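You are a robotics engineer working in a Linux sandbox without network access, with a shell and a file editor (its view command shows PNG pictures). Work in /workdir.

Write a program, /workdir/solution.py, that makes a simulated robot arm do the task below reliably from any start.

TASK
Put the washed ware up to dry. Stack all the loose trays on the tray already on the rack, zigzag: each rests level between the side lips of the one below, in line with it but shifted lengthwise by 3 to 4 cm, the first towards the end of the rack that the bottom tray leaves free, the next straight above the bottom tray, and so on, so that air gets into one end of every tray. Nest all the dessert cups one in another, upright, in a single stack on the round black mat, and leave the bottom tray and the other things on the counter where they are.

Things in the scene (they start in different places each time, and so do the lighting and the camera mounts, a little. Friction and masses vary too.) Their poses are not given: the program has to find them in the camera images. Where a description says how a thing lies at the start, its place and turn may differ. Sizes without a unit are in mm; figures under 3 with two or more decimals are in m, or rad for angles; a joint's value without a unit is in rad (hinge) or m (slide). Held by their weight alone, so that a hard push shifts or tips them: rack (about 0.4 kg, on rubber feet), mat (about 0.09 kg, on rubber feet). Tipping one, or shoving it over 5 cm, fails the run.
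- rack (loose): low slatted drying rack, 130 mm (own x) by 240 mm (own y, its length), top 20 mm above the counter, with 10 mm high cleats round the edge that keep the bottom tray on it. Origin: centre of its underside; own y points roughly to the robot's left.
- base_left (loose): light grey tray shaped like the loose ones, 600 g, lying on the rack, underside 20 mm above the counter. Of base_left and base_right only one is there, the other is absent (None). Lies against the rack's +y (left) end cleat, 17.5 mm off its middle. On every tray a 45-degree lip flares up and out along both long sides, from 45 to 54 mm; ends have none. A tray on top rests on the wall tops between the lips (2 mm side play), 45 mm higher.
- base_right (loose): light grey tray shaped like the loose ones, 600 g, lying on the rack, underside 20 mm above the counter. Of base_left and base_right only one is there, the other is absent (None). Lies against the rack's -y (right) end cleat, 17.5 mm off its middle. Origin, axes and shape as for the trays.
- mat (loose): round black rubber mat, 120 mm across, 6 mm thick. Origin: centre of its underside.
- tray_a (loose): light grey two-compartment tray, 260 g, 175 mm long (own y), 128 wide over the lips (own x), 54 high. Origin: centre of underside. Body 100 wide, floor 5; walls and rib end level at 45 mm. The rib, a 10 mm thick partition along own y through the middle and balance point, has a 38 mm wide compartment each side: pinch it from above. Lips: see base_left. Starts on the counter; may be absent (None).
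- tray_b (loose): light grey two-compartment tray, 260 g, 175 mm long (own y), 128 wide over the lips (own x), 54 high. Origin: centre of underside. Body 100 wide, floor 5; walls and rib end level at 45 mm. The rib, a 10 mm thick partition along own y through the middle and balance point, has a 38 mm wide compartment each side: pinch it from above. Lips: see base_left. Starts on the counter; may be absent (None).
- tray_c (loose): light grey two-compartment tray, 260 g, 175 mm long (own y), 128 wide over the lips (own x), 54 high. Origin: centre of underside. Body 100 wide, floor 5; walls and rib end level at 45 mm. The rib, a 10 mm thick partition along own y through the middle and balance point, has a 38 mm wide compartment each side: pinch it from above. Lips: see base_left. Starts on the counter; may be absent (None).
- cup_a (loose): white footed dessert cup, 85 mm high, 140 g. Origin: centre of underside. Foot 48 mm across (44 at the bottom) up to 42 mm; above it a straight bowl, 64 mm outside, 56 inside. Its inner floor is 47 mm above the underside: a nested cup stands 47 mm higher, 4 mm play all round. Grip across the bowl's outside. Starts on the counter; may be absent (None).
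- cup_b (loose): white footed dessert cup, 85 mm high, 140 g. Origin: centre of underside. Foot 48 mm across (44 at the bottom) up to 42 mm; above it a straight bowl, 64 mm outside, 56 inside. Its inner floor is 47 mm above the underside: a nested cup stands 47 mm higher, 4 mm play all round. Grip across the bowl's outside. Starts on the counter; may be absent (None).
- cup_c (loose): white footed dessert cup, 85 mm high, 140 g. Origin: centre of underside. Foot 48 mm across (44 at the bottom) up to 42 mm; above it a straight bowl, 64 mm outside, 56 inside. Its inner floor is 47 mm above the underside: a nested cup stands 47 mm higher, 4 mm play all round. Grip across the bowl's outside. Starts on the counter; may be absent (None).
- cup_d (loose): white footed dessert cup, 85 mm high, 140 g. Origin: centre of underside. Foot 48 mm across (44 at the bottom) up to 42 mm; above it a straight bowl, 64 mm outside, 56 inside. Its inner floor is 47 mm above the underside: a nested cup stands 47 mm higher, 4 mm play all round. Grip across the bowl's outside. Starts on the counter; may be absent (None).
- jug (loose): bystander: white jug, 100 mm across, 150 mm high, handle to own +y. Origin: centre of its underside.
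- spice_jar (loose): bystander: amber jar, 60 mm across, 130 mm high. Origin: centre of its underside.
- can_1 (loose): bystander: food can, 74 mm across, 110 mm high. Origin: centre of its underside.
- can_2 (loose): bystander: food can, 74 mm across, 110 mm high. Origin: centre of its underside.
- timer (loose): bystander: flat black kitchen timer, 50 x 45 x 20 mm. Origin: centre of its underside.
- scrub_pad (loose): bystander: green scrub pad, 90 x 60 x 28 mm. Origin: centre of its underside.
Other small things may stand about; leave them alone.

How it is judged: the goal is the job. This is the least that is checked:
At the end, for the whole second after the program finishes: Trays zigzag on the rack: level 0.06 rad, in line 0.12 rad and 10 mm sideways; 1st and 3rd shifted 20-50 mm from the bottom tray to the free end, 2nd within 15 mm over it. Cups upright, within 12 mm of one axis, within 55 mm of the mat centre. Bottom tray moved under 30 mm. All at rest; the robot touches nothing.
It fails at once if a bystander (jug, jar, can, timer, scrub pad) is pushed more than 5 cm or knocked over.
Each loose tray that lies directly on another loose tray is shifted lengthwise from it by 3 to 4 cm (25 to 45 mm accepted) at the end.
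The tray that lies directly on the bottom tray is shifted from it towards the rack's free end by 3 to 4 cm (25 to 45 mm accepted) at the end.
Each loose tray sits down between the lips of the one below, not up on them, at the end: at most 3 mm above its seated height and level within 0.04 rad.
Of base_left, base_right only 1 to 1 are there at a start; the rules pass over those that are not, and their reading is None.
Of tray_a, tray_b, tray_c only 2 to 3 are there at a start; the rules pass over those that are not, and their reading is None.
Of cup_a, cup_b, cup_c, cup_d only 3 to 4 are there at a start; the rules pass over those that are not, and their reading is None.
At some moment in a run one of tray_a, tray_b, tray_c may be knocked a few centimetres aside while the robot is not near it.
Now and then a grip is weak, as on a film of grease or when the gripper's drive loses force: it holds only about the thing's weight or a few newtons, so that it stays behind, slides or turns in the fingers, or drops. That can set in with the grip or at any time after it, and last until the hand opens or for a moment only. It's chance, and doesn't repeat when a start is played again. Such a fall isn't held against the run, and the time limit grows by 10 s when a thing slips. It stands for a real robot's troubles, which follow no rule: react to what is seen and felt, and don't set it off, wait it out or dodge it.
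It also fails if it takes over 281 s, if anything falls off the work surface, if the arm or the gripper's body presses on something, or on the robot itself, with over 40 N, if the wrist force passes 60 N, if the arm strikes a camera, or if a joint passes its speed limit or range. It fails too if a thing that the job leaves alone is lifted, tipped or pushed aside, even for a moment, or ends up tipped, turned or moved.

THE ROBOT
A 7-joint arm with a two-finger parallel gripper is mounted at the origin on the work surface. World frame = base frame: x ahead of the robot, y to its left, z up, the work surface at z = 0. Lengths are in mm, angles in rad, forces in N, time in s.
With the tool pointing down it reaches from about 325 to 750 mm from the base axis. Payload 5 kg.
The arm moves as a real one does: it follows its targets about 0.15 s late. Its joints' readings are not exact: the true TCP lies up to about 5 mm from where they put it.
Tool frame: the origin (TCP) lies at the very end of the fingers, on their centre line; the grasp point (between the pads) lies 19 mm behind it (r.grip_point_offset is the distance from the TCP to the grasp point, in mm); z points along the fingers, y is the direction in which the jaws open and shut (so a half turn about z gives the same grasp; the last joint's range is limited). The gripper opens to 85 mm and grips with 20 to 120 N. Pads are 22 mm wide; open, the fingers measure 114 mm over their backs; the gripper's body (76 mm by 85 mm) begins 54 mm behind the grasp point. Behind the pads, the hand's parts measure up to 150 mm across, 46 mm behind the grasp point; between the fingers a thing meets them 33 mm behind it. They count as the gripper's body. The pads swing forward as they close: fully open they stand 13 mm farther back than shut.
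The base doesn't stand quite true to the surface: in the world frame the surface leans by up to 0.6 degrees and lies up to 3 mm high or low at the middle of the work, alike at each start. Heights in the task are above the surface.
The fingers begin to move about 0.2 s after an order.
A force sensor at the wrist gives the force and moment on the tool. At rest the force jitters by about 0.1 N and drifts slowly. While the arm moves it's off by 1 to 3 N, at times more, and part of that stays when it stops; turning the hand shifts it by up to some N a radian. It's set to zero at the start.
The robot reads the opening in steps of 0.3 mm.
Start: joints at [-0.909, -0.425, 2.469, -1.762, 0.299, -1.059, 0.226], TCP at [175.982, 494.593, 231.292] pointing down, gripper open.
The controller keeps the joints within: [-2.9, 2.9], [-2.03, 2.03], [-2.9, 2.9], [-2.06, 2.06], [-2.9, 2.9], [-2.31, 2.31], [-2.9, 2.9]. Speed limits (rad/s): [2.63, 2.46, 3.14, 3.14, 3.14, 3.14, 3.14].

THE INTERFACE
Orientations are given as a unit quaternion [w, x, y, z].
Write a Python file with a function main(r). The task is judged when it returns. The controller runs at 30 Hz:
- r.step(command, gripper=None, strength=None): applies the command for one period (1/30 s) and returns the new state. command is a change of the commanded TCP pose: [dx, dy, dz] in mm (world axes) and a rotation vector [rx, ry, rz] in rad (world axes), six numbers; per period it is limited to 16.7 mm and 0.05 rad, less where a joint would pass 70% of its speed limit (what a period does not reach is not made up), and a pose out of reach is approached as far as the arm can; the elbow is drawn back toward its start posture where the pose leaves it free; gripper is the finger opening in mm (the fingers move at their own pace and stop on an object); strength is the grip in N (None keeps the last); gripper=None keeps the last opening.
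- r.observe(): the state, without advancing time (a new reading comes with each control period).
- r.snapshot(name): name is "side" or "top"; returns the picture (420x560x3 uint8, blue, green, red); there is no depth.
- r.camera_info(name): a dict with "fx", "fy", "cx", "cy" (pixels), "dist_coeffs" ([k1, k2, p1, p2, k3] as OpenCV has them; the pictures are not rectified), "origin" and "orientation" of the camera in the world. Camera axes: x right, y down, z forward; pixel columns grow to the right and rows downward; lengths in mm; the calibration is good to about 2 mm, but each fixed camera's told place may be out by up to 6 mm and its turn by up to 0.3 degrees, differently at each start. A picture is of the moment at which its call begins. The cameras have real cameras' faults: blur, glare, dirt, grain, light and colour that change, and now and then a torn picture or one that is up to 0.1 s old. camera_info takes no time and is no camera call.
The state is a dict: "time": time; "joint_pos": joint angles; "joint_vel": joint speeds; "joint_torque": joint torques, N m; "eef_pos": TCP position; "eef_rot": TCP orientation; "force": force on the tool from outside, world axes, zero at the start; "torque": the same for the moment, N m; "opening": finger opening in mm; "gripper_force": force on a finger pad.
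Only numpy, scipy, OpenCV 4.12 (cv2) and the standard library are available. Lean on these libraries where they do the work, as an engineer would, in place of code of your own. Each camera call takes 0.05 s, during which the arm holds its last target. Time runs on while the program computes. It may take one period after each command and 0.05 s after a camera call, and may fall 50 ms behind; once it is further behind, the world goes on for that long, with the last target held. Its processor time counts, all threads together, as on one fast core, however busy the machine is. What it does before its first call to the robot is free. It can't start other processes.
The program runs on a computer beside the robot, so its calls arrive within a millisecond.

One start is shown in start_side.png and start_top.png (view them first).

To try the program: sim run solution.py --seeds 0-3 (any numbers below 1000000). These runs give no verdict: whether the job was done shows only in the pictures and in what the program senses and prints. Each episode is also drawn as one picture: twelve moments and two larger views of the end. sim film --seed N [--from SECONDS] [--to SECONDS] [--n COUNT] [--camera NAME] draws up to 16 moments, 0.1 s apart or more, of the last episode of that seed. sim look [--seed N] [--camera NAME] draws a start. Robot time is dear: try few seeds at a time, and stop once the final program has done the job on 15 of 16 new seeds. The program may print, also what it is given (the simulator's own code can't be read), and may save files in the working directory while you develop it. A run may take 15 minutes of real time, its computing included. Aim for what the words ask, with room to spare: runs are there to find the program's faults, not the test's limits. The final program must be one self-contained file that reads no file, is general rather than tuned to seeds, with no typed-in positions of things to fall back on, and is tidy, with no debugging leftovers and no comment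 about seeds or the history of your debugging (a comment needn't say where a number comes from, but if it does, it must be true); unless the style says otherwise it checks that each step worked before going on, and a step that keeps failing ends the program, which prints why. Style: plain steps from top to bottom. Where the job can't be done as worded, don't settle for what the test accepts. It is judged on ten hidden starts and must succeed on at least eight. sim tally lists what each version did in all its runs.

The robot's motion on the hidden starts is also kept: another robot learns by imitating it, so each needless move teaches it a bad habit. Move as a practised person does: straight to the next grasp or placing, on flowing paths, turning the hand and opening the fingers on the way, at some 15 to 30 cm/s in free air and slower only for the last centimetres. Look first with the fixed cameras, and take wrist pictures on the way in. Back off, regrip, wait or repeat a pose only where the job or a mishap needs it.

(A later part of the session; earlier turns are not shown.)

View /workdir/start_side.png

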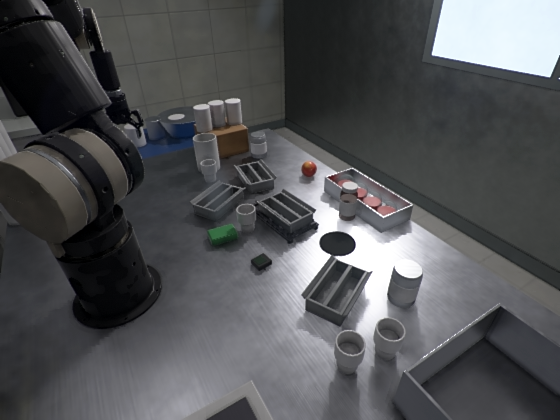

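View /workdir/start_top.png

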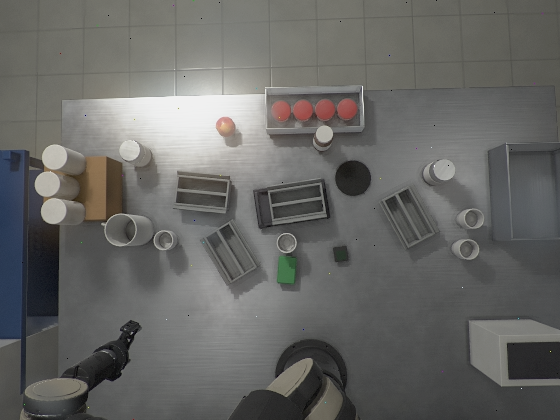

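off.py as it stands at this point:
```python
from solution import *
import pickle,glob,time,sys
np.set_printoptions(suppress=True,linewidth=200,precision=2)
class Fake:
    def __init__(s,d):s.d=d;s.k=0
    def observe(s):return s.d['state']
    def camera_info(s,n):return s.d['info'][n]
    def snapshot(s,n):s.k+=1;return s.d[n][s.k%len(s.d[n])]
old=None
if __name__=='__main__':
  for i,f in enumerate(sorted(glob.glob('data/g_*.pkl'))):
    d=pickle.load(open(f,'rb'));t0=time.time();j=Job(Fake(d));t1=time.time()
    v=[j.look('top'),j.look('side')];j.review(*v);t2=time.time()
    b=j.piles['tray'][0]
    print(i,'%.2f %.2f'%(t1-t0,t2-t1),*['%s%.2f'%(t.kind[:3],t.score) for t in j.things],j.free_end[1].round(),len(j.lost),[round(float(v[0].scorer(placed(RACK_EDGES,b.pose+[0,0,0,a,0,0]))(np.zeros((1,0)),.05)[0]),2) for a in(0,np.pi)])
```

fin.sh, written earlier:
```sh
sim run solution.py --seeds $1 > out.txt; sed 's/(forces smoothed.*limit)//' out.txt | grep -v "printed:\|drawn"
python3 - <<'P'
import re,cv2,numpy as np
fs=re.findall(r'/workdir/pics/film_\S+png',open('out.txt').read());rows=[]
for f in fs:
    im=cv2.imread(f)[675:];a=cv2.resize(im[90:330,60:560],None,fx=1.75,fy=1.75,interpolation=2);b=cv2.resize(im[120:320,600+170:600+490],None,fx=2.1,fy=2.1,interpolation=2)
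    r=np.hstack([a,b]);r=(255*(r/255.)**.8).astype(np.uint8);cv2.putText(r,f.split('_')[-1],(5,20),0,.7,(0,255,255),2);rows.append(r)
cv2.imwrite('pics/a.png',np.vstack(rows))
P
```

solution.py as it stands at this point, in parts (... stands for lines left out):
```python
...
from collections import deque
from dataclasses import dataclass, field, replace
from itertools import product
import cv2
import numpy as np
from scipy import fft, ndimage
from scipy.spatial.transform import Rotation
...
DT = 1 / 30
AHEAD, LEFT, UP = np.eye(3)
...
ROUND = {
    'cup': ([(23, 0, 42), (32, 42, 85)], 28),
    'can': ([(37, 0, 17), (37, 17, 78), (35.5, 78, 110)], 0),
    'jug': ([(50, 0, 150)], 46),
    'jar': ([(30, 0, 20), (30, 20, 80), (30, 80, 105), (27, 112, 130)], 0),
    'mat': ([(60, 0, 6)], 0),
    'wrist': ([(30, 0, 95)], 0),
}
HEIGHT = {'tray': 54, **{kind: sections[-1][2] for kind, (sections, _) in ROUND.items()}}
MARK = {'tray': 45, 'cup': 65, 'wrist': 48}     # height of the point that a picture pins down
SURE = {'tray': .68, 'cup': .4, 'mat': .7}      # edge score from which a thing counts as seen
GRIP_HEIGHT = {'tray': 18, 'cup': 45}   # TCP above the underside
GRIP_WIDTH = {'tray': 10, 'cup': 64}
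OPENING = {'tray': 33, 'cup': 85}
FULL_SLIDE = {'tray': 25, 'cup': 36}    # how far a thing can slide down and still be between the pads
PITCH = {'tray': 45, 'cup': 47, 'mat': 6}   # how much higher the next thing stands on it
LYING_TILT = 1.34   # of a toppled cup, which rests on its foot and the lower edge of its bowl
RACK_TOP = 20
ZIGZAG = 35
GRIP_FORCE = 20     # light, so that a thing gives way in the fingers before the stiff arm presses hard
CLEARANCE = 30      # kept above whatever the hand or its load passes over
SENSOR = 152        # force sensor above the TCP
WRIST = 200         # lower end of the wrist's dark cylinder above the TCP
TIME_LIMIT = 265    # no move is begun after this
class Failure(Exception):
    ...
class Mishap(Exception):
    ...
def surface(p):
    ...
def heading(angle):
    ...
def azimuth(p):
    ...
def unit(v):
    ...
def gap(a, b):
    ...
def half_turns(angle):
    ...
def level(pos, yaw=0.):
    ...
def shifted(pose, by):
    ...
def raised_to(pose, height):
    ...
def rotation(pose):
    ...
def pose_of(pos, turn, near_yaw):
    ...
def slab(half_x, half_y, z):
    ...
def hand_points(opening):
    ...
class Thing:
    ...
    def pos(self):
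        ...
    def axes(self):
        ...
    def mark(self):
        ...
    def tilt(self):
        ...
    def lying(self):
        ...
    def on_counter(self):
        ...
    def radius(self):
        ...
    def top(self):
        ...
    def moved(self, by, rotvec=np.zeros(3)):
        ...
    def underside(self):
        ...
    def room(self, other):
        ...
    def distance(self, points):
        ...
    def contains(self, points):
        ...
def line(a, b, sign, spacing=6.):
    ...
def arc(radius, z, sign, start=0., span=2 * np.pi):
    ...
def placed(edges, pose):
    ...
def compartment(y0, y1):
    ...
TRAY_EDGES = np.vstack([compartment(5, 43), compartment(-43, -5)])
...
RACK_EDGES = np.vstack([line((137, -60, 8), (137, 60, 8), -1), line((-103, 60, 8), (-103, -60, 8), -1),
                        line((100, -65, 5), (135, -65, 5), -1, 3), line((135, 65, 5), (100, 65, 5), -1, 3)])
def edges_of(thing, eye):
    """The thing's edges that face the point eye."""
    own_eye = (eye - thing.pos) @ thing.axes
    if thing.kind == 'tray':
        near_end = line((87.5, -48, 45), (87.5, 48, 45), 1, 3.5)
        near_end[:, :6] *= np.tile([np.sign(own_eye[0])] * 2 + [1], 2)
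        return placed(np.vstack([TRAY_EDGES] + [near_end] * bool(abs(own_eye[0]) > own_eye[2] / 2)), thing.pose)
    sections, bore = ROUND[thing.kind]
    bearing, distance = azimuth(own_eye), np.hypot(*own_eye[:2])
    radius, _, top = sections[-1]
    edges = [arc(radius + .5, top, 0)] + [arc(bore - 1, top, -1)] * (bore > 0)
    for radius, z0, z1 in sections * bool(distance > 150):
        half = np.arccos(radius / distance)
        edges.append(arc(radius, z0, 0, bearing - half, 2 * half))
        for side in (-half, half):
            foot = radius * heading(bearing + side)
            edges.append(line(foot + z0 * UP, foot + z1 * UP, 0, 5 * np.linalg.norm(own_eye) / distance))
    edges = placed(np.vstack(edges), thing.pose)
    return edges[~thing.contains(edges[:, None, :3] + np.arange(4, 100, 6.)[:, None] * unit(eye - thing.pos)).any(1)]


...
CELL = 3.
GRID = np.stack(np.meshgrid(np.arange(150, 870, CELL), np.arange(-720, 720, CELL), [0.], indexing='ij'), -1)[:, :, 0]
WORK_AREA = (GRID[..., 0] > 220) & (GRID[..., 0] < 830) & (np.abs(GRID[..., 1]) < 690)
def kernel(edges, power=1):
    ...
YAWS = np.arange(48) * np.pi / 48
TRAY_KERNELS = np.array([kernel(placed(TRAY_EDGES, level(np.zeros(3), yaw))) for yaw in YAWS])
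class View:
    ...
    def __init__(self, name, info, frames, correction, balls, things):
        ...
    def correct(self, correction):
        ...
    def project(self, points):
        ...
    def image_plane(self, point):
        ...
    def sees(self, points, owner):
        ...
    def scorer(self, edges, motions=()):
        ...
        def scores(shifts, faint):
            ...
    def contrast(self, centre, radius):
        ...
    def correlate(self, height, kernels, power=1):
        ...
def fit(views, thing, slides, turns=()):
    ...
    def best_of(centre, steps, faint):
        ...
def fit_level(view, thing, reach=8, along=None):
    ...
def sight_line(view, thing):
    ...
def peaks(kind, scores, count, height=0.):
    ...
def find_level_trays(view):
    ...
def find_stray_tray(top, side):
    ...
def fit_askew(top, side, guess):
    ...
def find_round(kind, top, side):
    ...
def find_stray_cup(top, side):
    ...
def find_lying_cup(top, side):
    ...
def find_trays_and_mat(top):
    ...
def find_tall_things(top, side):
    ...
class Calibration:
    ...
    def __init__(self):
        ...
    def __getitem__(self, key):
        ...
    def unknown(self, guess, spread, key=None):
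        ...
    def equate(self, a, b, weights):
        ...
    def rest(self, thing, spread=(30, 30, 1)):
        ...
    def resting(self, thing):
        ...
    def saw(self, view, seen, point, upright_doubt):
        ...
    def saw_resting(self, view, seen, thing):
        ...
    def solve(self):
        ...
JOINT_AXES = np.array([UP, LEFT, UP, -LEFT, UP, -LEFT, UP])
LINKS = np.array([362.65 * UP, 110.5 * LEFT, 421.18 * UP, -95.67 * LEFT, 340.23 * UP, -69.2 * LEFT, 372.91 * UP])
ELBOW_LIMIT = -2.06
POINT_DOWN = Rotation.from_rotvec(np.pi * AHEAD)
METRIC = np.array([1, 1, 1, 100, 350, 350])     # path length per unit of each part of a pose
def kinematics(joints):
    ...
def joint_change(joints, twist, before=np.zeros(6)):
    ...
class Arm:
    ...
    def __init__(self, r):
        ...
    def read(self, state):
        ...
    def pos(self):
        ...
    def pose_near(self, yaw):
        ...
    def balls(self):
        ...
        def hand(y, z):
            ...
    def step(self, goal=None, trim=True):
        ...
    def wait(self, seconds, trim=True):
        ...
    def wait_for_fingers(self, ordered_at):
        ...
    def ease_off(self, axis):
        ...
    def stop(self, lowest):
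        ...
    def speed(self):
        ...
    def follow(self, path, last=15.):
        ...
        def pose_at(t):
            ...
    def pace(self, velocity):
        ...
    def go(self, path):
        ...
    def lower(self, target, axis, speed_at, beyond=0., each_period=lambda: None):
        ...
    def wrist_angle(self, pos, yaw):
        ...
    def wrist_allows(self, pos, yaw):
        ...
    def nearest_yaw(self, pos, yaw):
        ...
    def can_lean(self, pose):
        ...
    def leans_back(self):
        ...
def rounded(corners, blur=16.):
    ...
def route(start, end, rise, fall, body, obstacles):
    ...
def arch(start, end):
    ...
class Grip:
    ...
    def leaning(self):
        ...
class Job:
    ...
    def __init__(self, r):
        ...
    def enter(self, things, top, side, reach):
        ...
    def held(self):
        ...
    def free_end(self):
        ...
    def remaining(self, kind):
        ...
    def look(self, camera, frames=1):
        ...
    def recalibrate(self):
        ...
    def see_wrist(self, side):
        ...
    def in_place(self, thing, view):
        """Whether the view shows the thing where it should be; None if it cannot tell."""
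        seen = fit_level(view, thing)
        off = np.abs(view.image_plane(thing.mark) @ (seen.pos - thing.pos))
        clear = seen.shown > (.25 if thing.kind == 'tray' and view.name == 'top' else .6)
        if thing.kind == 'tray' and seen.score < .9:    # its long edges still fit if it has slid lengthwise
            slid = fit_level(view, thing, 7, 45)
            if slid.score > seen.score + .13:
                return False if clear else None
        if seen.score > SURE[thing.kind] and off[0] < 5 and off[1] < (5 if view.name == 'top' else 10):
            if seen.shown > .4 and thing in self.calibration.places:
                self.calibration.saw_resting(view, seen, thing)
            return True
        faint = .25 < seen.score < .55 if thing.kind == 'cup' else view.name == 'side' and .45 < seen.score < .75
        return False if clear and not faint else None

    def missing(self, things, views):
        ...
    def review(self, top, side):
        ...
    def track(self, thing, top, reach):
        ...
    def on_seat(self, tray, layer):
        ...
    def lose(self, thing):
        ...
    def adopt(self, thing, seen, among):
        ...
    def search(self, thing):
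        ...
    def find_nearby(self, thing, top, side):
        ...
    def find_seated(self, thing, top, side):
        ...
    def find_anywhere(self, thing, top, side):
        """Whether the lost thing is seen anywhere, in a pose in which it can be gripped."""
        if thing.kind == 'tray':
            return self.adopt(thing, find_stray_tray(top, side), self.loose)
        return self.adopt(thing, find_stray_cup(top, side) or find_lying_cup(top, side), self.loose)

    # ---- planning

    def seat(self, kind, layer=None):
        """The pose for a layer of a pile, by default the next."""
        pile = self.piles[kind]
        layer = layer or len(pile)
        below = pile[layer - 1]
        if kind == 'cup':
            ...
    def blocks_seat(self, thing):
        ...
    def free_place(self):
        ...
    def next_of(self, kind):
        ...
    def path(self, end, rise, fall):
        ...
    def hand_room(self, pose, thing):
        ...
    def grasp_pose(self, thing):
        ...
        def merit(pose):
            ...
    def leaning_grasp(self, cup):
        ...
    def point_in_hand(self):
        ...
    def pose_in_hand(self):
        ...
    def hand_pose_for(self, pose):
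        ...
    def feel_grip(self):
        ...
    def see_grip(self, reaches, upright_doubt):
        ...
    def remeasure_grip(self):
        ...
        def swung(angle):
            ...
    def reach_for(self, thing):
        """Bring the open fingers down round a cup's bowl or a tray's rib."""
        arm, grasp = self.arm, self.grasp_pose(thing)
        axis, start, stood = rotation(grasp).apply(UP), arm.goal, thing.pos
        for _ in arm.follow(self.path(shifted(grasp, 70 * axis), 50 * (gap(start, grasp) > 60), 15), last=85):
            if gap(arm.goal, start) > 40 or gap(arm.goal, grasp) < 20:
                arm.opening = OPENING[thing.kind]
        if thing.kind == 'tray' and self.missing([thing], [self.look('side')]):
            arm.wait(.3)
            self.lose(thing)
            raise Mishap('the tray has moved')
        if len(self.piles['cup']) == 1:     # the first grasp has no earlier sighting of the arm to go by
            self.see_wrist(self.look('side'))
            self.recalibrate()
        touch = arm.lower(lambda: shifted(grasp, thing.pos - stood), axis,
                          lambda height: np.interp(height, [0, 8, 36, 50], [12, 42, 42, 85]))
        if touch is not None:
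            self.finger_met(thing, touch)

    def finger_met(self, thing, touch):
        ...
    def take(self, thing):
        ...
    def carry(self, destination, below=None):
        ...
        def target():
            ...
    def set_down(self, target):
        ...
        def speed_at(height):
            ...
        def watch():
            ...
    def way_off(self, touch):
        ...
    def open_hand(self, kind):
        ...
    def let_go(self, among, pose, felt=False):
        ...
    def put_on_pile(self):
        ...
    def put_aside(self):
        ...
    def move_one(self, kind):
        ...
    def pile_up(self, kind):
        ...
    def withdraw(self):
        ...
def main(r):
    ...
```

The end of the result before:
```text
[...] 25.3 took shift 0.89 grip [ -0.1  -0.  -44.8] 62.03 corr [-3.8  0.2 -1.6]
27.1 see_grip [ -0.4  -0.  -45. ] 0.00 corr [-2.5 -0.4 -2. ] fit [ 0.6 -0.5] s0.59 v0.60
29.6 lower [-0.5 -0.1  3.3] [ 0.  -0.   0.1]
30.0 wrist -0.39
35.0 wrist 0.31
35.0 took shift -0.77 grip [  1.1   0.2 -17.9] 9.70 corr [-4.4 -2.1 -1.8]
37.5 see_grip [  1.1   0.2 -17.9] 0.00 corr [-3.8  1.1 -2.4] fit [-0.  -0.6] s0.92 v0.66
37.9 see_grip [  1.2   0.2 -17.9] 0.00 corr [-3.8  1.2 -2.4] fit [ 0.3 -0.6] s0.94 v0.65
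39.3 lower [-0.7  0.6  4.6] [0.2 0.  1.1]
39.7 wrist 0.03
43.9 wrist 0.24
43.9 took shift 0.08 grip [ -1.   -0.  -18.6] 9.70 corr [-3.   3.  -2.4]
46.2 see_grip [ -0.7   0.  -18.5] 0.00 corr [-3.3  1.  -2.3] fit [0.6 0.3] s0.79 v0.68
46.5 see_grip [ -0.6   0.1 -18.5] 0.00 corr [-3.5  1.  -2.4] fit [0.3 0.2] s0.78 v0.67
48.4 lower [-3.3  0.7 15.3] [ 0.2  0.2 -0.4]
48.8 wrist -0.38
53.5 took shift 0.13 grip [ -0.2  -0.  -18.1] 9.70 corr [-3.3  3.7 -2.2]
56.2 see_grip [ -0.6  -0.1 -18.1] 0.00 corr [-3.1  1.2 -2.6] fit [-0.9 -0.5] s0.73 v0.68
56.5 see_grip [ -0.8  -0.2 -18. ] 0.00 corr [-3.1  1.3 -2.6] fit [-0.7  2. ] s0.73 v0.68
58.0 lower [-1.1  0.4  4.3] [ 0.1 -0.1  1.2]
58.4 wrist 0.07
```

```bash
cd /workdir && rm -f data/r_*.p[0-9]*; md5sum solution.py; bash fin.sh 105-108
```

View /workdir/pics/a.png

```text
19e4877a858b5cc07965c5101f3bf78d  solution.py
seed 105: ran (60.79 s, 1.14 s of it while the program computed)
  peaks : {'wrist_N': 22.77, 'joint_speed': 0.67}
    30.8 s: the tray has moved
    Done: 3 cups nested, 3 trays stacked.
seed 106: ran (77.68 s, 1.27 s of it while the program computed)
  peaks : {'wrist_N': 47.43, 'joint_speed': 0.67}
    16.1 s: the cup slid in the fingers
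    25.8 s: the cup slipped out of the fingers
    48.9 s: a finger met the tray
    Done: 4 cups nested, 3 trays stacked.
seed 107: ran (86.07 s, 1.85 s of it while the program computed)
  peaks : {'wrist_N': 18.14, 'joint_speed': 0.67}
    26.7 s: the cup slipped out of the fingers
    39.5 s: the tray slipped out of the fingers
    52.3 s: the pile of trays has been disturbed
    Done: 3 cups nested, 3 trays stacked.
seed 108: ran (59.46 s, 1.01 s of it while the program computed)
  peaks : {'wrist_N': 17.38, 'joint_speed': 0.67}
    Done: 3 cups nested, 3 trays stacked.
4 run
```

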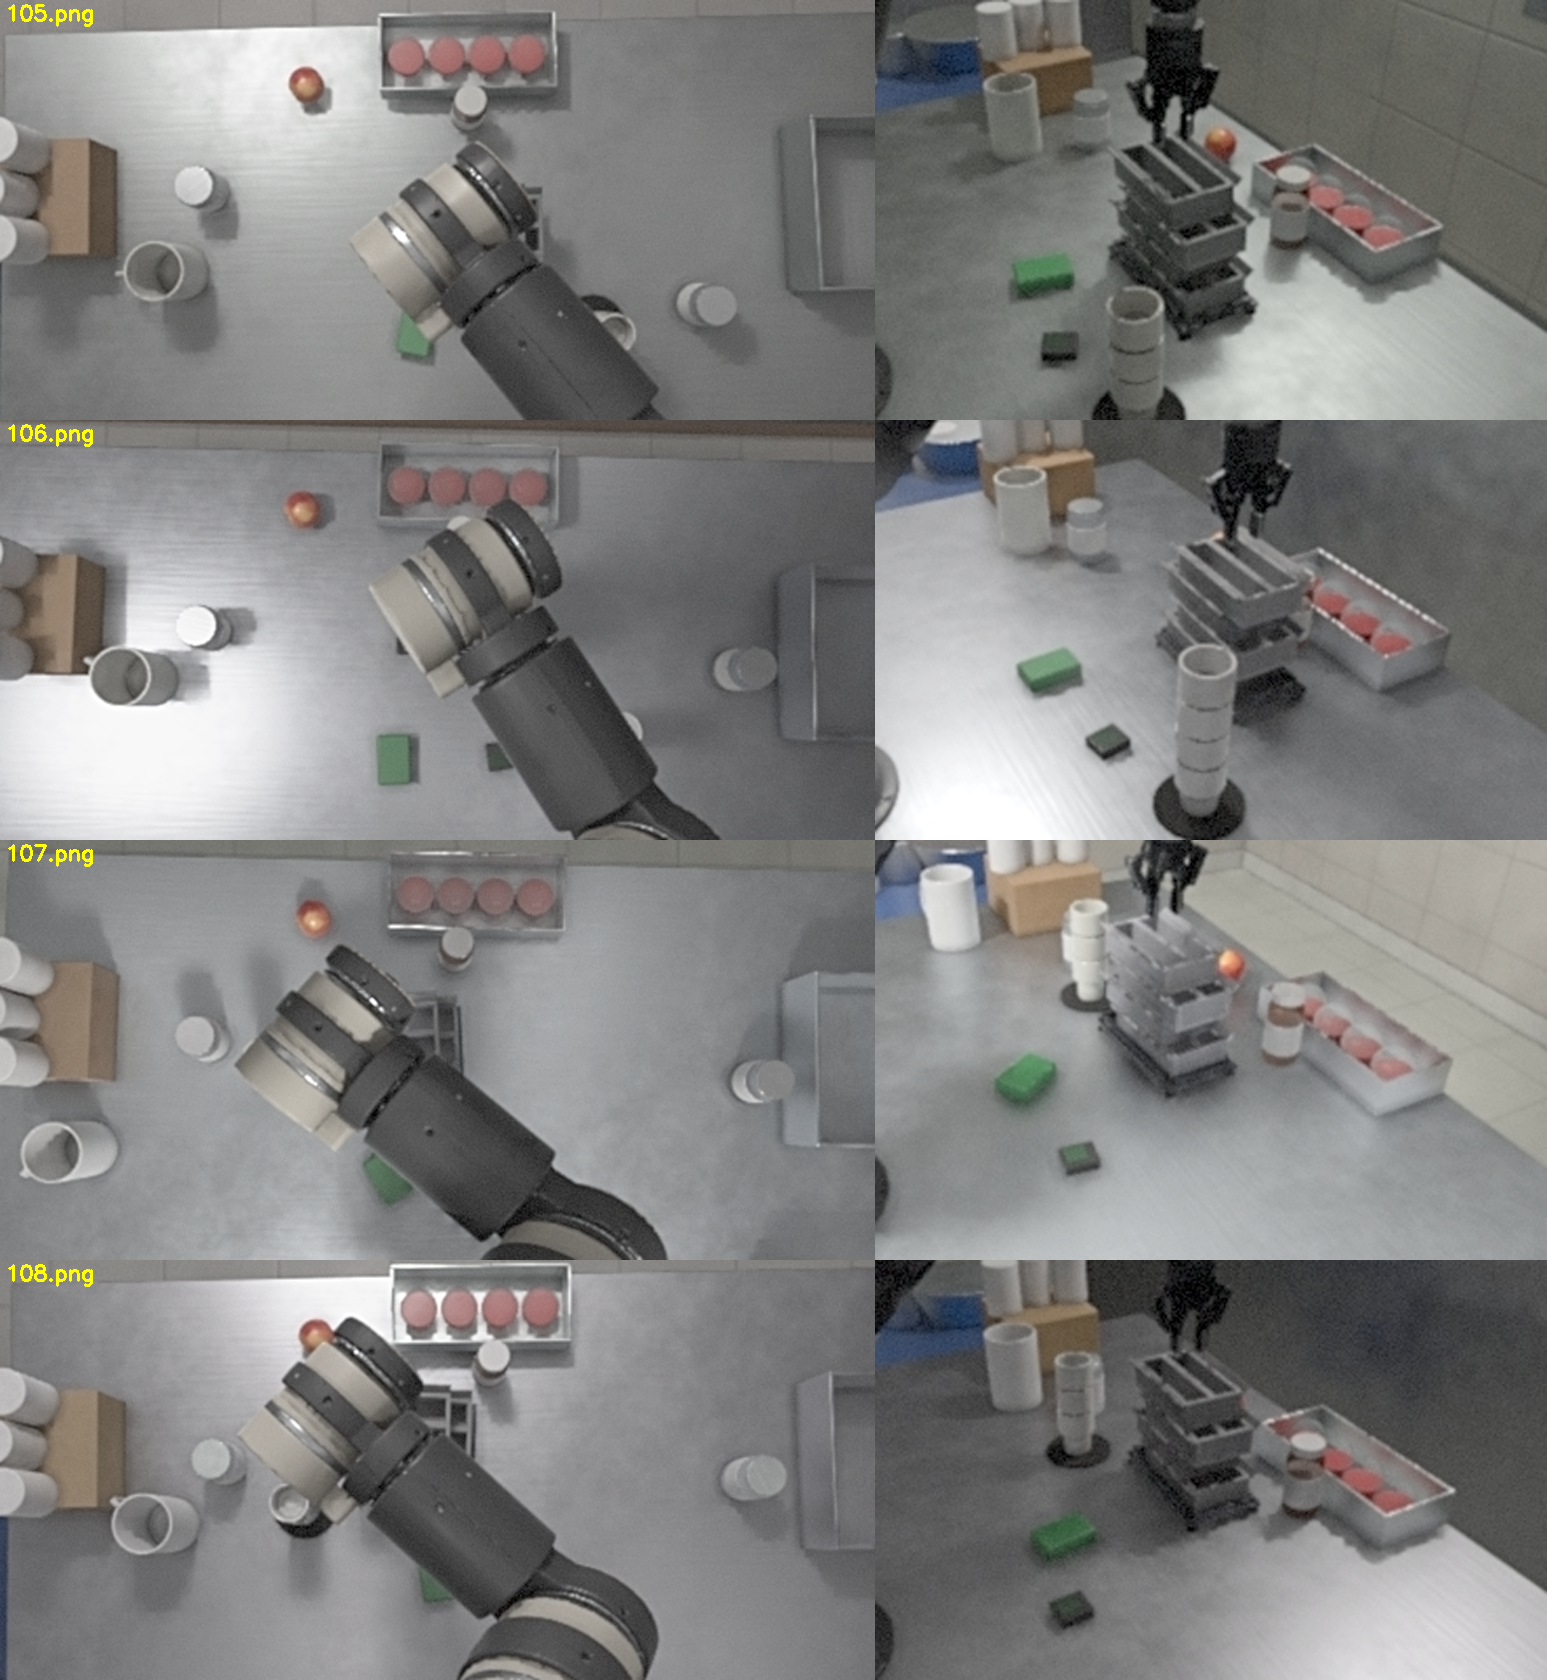

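```bash
cd /workdir && sim film --seed 106 --from 43 --to 50 --n 12 --camera side | tail -1;  sim film --seed 106 --from 38 --to 49 --n 12 --camera top | tail -1
```

```text
picture: /workdir/pics/part_17_106.png
picture: /workdir/pics/part_18_106.png
```

View /workdir/pics/part_17_106.png

View /workdir/pics/part_18_106.png

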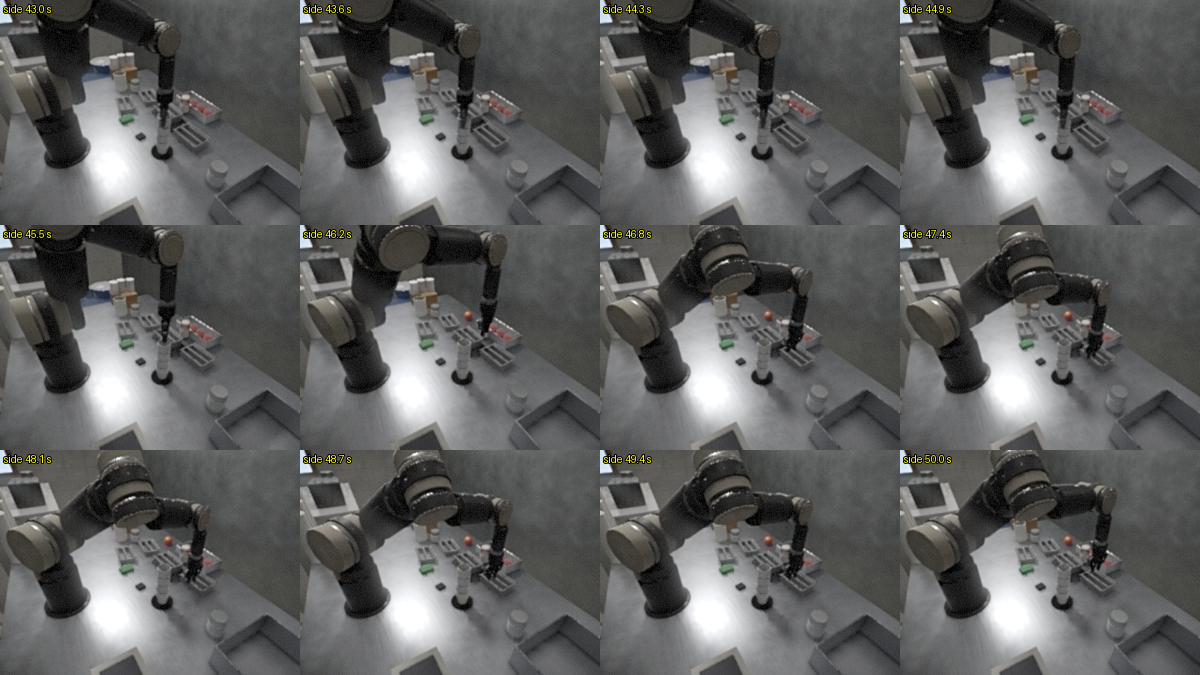

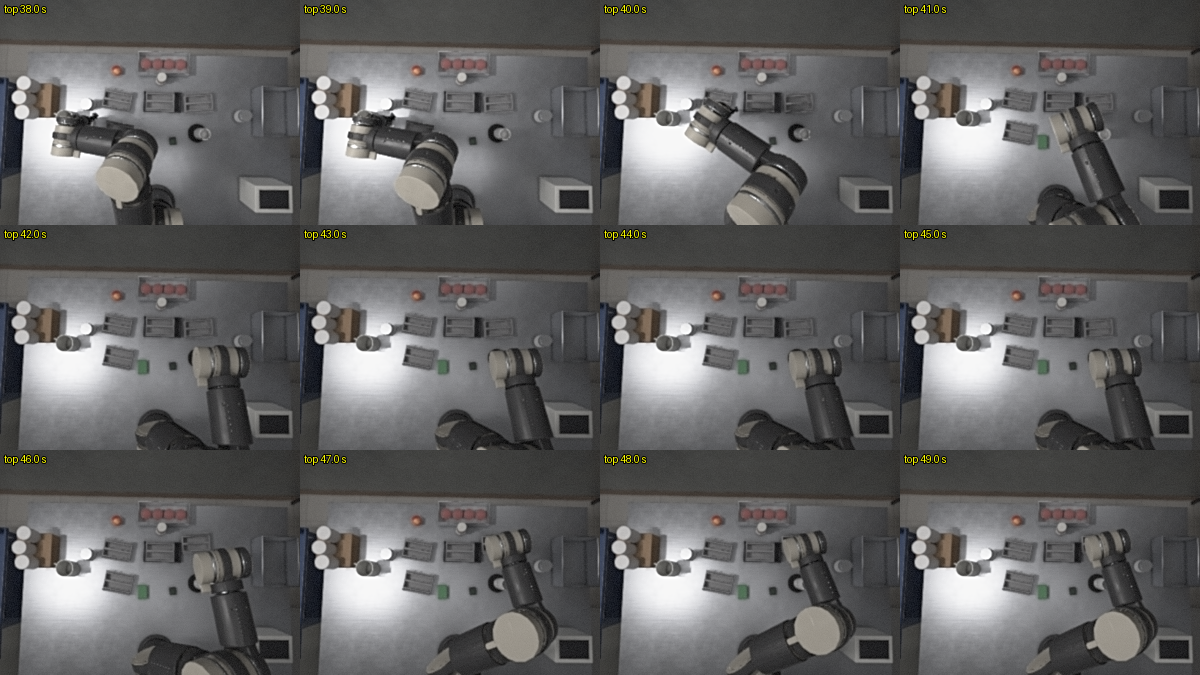

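```bash
cd /workdir && sed -n 1,40p off2.py; python3 - <<'E'
s=open('solution.py').read()
def rep(a,b):
    global s
    assert s.count(a)==1,a
    s=s.replace(a,b)
open('v10.py','w').write(s)
rep('''        if thing.kind == 'tray' and seen.score < .9:    # its long edges still fit if it has slid lengthwise
            slid = fit_level(view, thing, 7, 45)
            if slid.score > seen.score + .13:
                return False if clear else None
''','''        if thing.kind == 'tray' and seen.score < .9:    # many edges still fit after a slide, along or by a compartment
            rivals = [fit_level(view, thing, 7, 45)]
            if clear and thing.on_counter and .45 < seen.score < .75:
                rivals += [tray for tray in find_level_trays(view) if gap(tray.pos, thing.pos) < 100]
            if max(rival.score for rival in rivals) > seen.score + .13:
                return False if clear else None
''')
open('solution.py','w').write(s)
E
```

```text
from off import *
import solution as S
from multiprocessing import Pool
fr=S.find_round;C=[]
def f(*a):o=fr(*a);C.extend(o);return o
S.find_round=f
def one(a):
    i,fn=a;d=pickle.load(open(fn,'rb'));C.clear();t0=time.time()
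    try:j=Job(Fake(d))
    except Failure as e:return '%d FAIL %s'%(i,e),d['top'][0][95:320,60:530]
    t0=time.time()-t0;v=[j.look('top'),j.look('side')];j.review(*v);b=j.piles['tray'][0];o='%2d %.1fs'%(i,t0)
    for k in('cup','can','jar','jug'):
        T=[t for t in j.things if t.kind==k]
        free=max([c.score for c in C if c.kind==k and all(t.distance(c.pos)>22 for t in j.things)],default=0)
        conf=min([t.score-max([c.score for c in C if c.kind!=k and t.distance(c.pos)<22],default=0) for t in T],default=0)
        o+=' | %s%d min %.2f free %.2f lead %.2f'%(k,len(T),min([t.score for t in T],default=0),free,conf)
    rs=sorted(float(v[0].scorer(placed(RACK_EDGES,t.pose+[0,0,0,a,0,0]))(np.zeros((1,0)),.05)[0]) for a in(0,np.pi) for t in j.things if t.kind=='tray')
    o+=' rack %.2f %.2f lost %d'%(rs[-1],rs[-2],len(j.lost));im=d['top'][0].copy()
    for t in j.things:
        u=v[0].project(t.mark).astype(int);cv2.putText(im,{'cup':'C','tray':'B' if t is b else 'T','can':'n','jar':'r','jug':'g','mat':'m'}[t.kind],(u[0]-5,u[1]+5),0,.5,(0,0,255) if t.kind in('cup','tray') else (255,100,0),2)
    cv2.arrowedLine(im,v[0].project(b.mark).astype(int),v[0].project(b.mark+150*j.free_end).astype(int),(0,255,255),1);cv2.putText(im,str(i),(65,115),0,.6,(0,255,0),2)
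    return o,im[95:320,60:530]
with Pool(4) as P:R=P.map(one,list(enumerate(sum([sorted(glob.glob('data/%s_*.pkl'%k)) for k in sys.argv[1:]],[]))))
print(*[r[0] for r in R],sep='\n');out=[r[1] for r in R[:24]]
cv2.imwrite('pics/a.png',np.vstack([np.hstack(out[i:i+4]) for i in range(0,len(out)//4*4,4)]))
```

```bash
cd /workdir && cat > t10.py <<'E'
from off import *
import solution as S,v10,collections
from multiprocessing import Pool
def one(a):
    i,fn=a;d=pickle.load(open(fn,'rb'));j=S.Job(Fake(d));v=j.look('side');rng=np.random.default_rng(i);out=[]
    for t in [t for t in j.loose if t.kind=='tray']:
        p=t.pose.copy()
        for k in range(7):
            t.pose=p+(k>0)*np.r_[rng.uniform(25,55)*S.heading(rng.uniform(0,7)),rng.normal(0,.1),0,0]
            pl=j.calibration.places;j.calibration.places={}
            t0=time.process_time();a=j.in_place(t,v);t0=time.process_time()-t0
            out.append((k>0,v10.Job.in_place(j,t,v),a,S.fit_level(v,t).shown>.6,t0));j.calibration.places=pl
        t.pose=p
    return out
with Pool(4) as P:R=sum(P.map(one,list(enumerate(sum([sorted(glob.glob('data/%s_*.pkl'%k)) for k in 'hk'],[])))),[])
for k,n in sorted(collections.Counter(str(r[:4]) for r in R).items()):print('moved,old,new,clear',k,n)
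print(max(r[4] for r in R))
E
python3 t10.py
```

```text
moved,old,new,clear (False, True, True, True) 113
moved,old,new,clear (False, True, True, np.True_) 6
moved,old,new,clear (True, False, False, True) 520
moved,old,new,clear (True, False, False, np.True_) 71
moved,old,new,clear (True, None, False, True) 78
moved,old,new,clear (True, None, False, np.True_) 7
moved,old,new,clear (True, None, None, True) 23
moved,old,new,clear (True, None, None, np.False_) 1
moved,old,new,clear (True, None, None, np.True_) 4
moved,old,new,clear (True, True, False, True) 3
moved,old,new,clear (True, True, False, np.True_) 1
moved,old,new,clear (True, True, True, True) 4
moved,old,new,clear (True, True, True, np.True_) 2
0.11453602700000065
```

```bash
cd /workdir && python3 - <<'E'
s=open('solution.py').read()
def rep(a,b):
    global s
    assert s.count(a)==1,a
    s=s.replace(a,b)
rep(".45 < seen.score < .75:\n                rivals",".45 < seen.score < .82:\n                rivals")
rep('''        if thing.kind == 'tray' and self.missing([thing], [self.look('side')]):
            arm.wait(.3)
            self.lose(thing)
            raise Mishap('the tray has moved')
''','''        unsure = thing.kind == 'tray' and not self.in_place(thing, side := self.look('side'))
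        if unsure and self.missing([thing], [side]):
            arm.wait(.3)
            self.lose(thing)
            raise Mishap('the tray has moved')
''')
rep('''        touch = arm.lower(lambda: shifted(grasp, thing.pos - stood), axis,
                          lambda height: np.interp(height, [0, 8, 36, 50], [12, 42, 42, 85]))
''','''        slow = 18 if unsure else 42
        touch = arm.lower(lambda: shifted(grasp, thing.pos - stood), axis,
                          lambda height: np.interp(height, [0, 8, 36, 50], [12, slow, slow, 85]))
''')
open('solution.py','w').write(s)
E
python3 t10.py; awk 'length>120' solution.py; sed -n '/def reach_for/,/def finger_met/p' solution.py
```

```text
moved,old,new,clear (False, True, True, True) 113
moved,old,new,clear (False, True, True, np.True_) 6
moved,old,new,clear (True, False, False, True) 520
moved,old,new,clear (True, False, False, np.True_) 71
moved,old,new,clear (True, None, False, True) 78
moved,old,new,clear (True, None, False, np.True_) 7
moved,old,new,clear (True, None, None, True) 23
moved,old,new,clear (True, None, None, np.False_) 1
moved,old,new,clear (True, None, None, np.True_) 4
moved,old,new,clear (True, True, False, True) 4
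moved,old,new,clear (True, True, False, np.True_) 2
moved,old,new,clear (True, True, True, True) 3
moved,old,new,clear (True, True, True, np.True_) 1
0.11388050799999938
    def reach_for(self, thing):
        """Bring the open fingers down round a cup's bowl or a tray's rib."""
        arm, grasp = self.arm, self.grasp_pose(thing)
        axis, start, stood = rotation(grasp).apply(UP), arm.goal, thing.pos
        for _ in arm.follow(self.path(shifted(grasp, 70 * axis), 50 * (gap(start, grasp) > 60), 15), last=85):
            if gap(arm.goal, start) > 40 or gap(arm.goal, grasp) < 20:
                arm.opening = OPENING[thing.kind]
        unsure = thing.kind == 'tray' and not self.in_place(thing, side := self.look('side'))
        if unsure and self.missing([thing], [side]):
            arm.wait(.3)
            self.lose(thing)
            raise Mishap('the tray has moved')
        if len(self.piles['cup']) == 1:     # the first grasp has no earlier sighting of the arm to go by
            self.see_wrist(self.look('side'))
            self.recalibrate()
        slow = 18 if unsure else 42
        touch = arm.lower(lambda: shifted(grasp, thing.pos - stood), axis,
                          lambda height: np.interp(height, [0, 8, 36, 50], [12, slow, slow, 85]))
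        if touch is not None:
            self.finger_met(thing, touch)

    def finger_met(self, thing, touch):
```

```bash
cd /workdir && python3 - <<'E'
s=open('solution.py').read()
a='''        unsure = thing.kind == 'tray' and not self.in_place(thing, side := self.look('side'))
        if unsure and self.missing([thing], [side]):
            arm.wait(.3)
            self.lose(thing)
            raise Mishap('the tray has moved')
        if len(self.piles['cup']) == 1:     # the first grasp has no earlier sighting of the arm to go by
            self.see_wrist(self.look('side'))
            self.recalibrate()
        slow = 18 if unsure else 42
'''
b='''        slow = 42
        if thing.kind == 'tray':
            side = self.look('side')
            if not self.in_place(thing, side):
                slow = 18       # a finger may land on it
                if self.missing([thing], [side]):
                    arm.wait(.3)
                    self.lose(thing)
                    raise Mishap('the tray has moved')
        elif len(self.piles['cup']) == 1:   # the first grasp has no earlier sighting of the arm to go by
            self.see_wrist(self.look('side'))
            self.recalibrate()
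'''
assert a in s
open('solution.py','w').write(s.replace(a,b))
E
md5sum solution.py; bash fin.sh 109-112
```

View /workdir/pics/a.png

```text
18999a26104153df56a3a19cc0e7bc5b  solution.py
seed 109: ran (68.25 s, 1.12 s of it while the program computed)
  peaks : {'wrist_N': 15.9, 'joint_speed': 0.67}
    21.1 s: the cup slid in the fingers
    Done: 4 cups nested, 2 trays stacked.
seed 110: ran (50.13 s, 0.92 s of it while the program computed)
  peaks : {'wrist_N': 40.47, 'joint_speed': 0.67}
    Done: 3 cups nested, 2 trays stacked.
seed 111: ran (61.73 s, 1.39 s of it while the program computed)
  peaks : {'wrist_N': 20.82, 'joint_speed': 0.67}
    18.2 s: the cup slipped out of the fingers
    Done: 3 cups nested, 2 trays stacked.
seed 112: ran (99.58 s, 1.62 s of it while the program computed)
  peaks : {'wrist_N': 25.84, 'joint_speed': 0.67}
    56.5 s: the tray slid in the fingers
    61.9 s: the pile of trays has been disturbed
    Done: 4 cups nested, 3 trays stacked.
4 run
```

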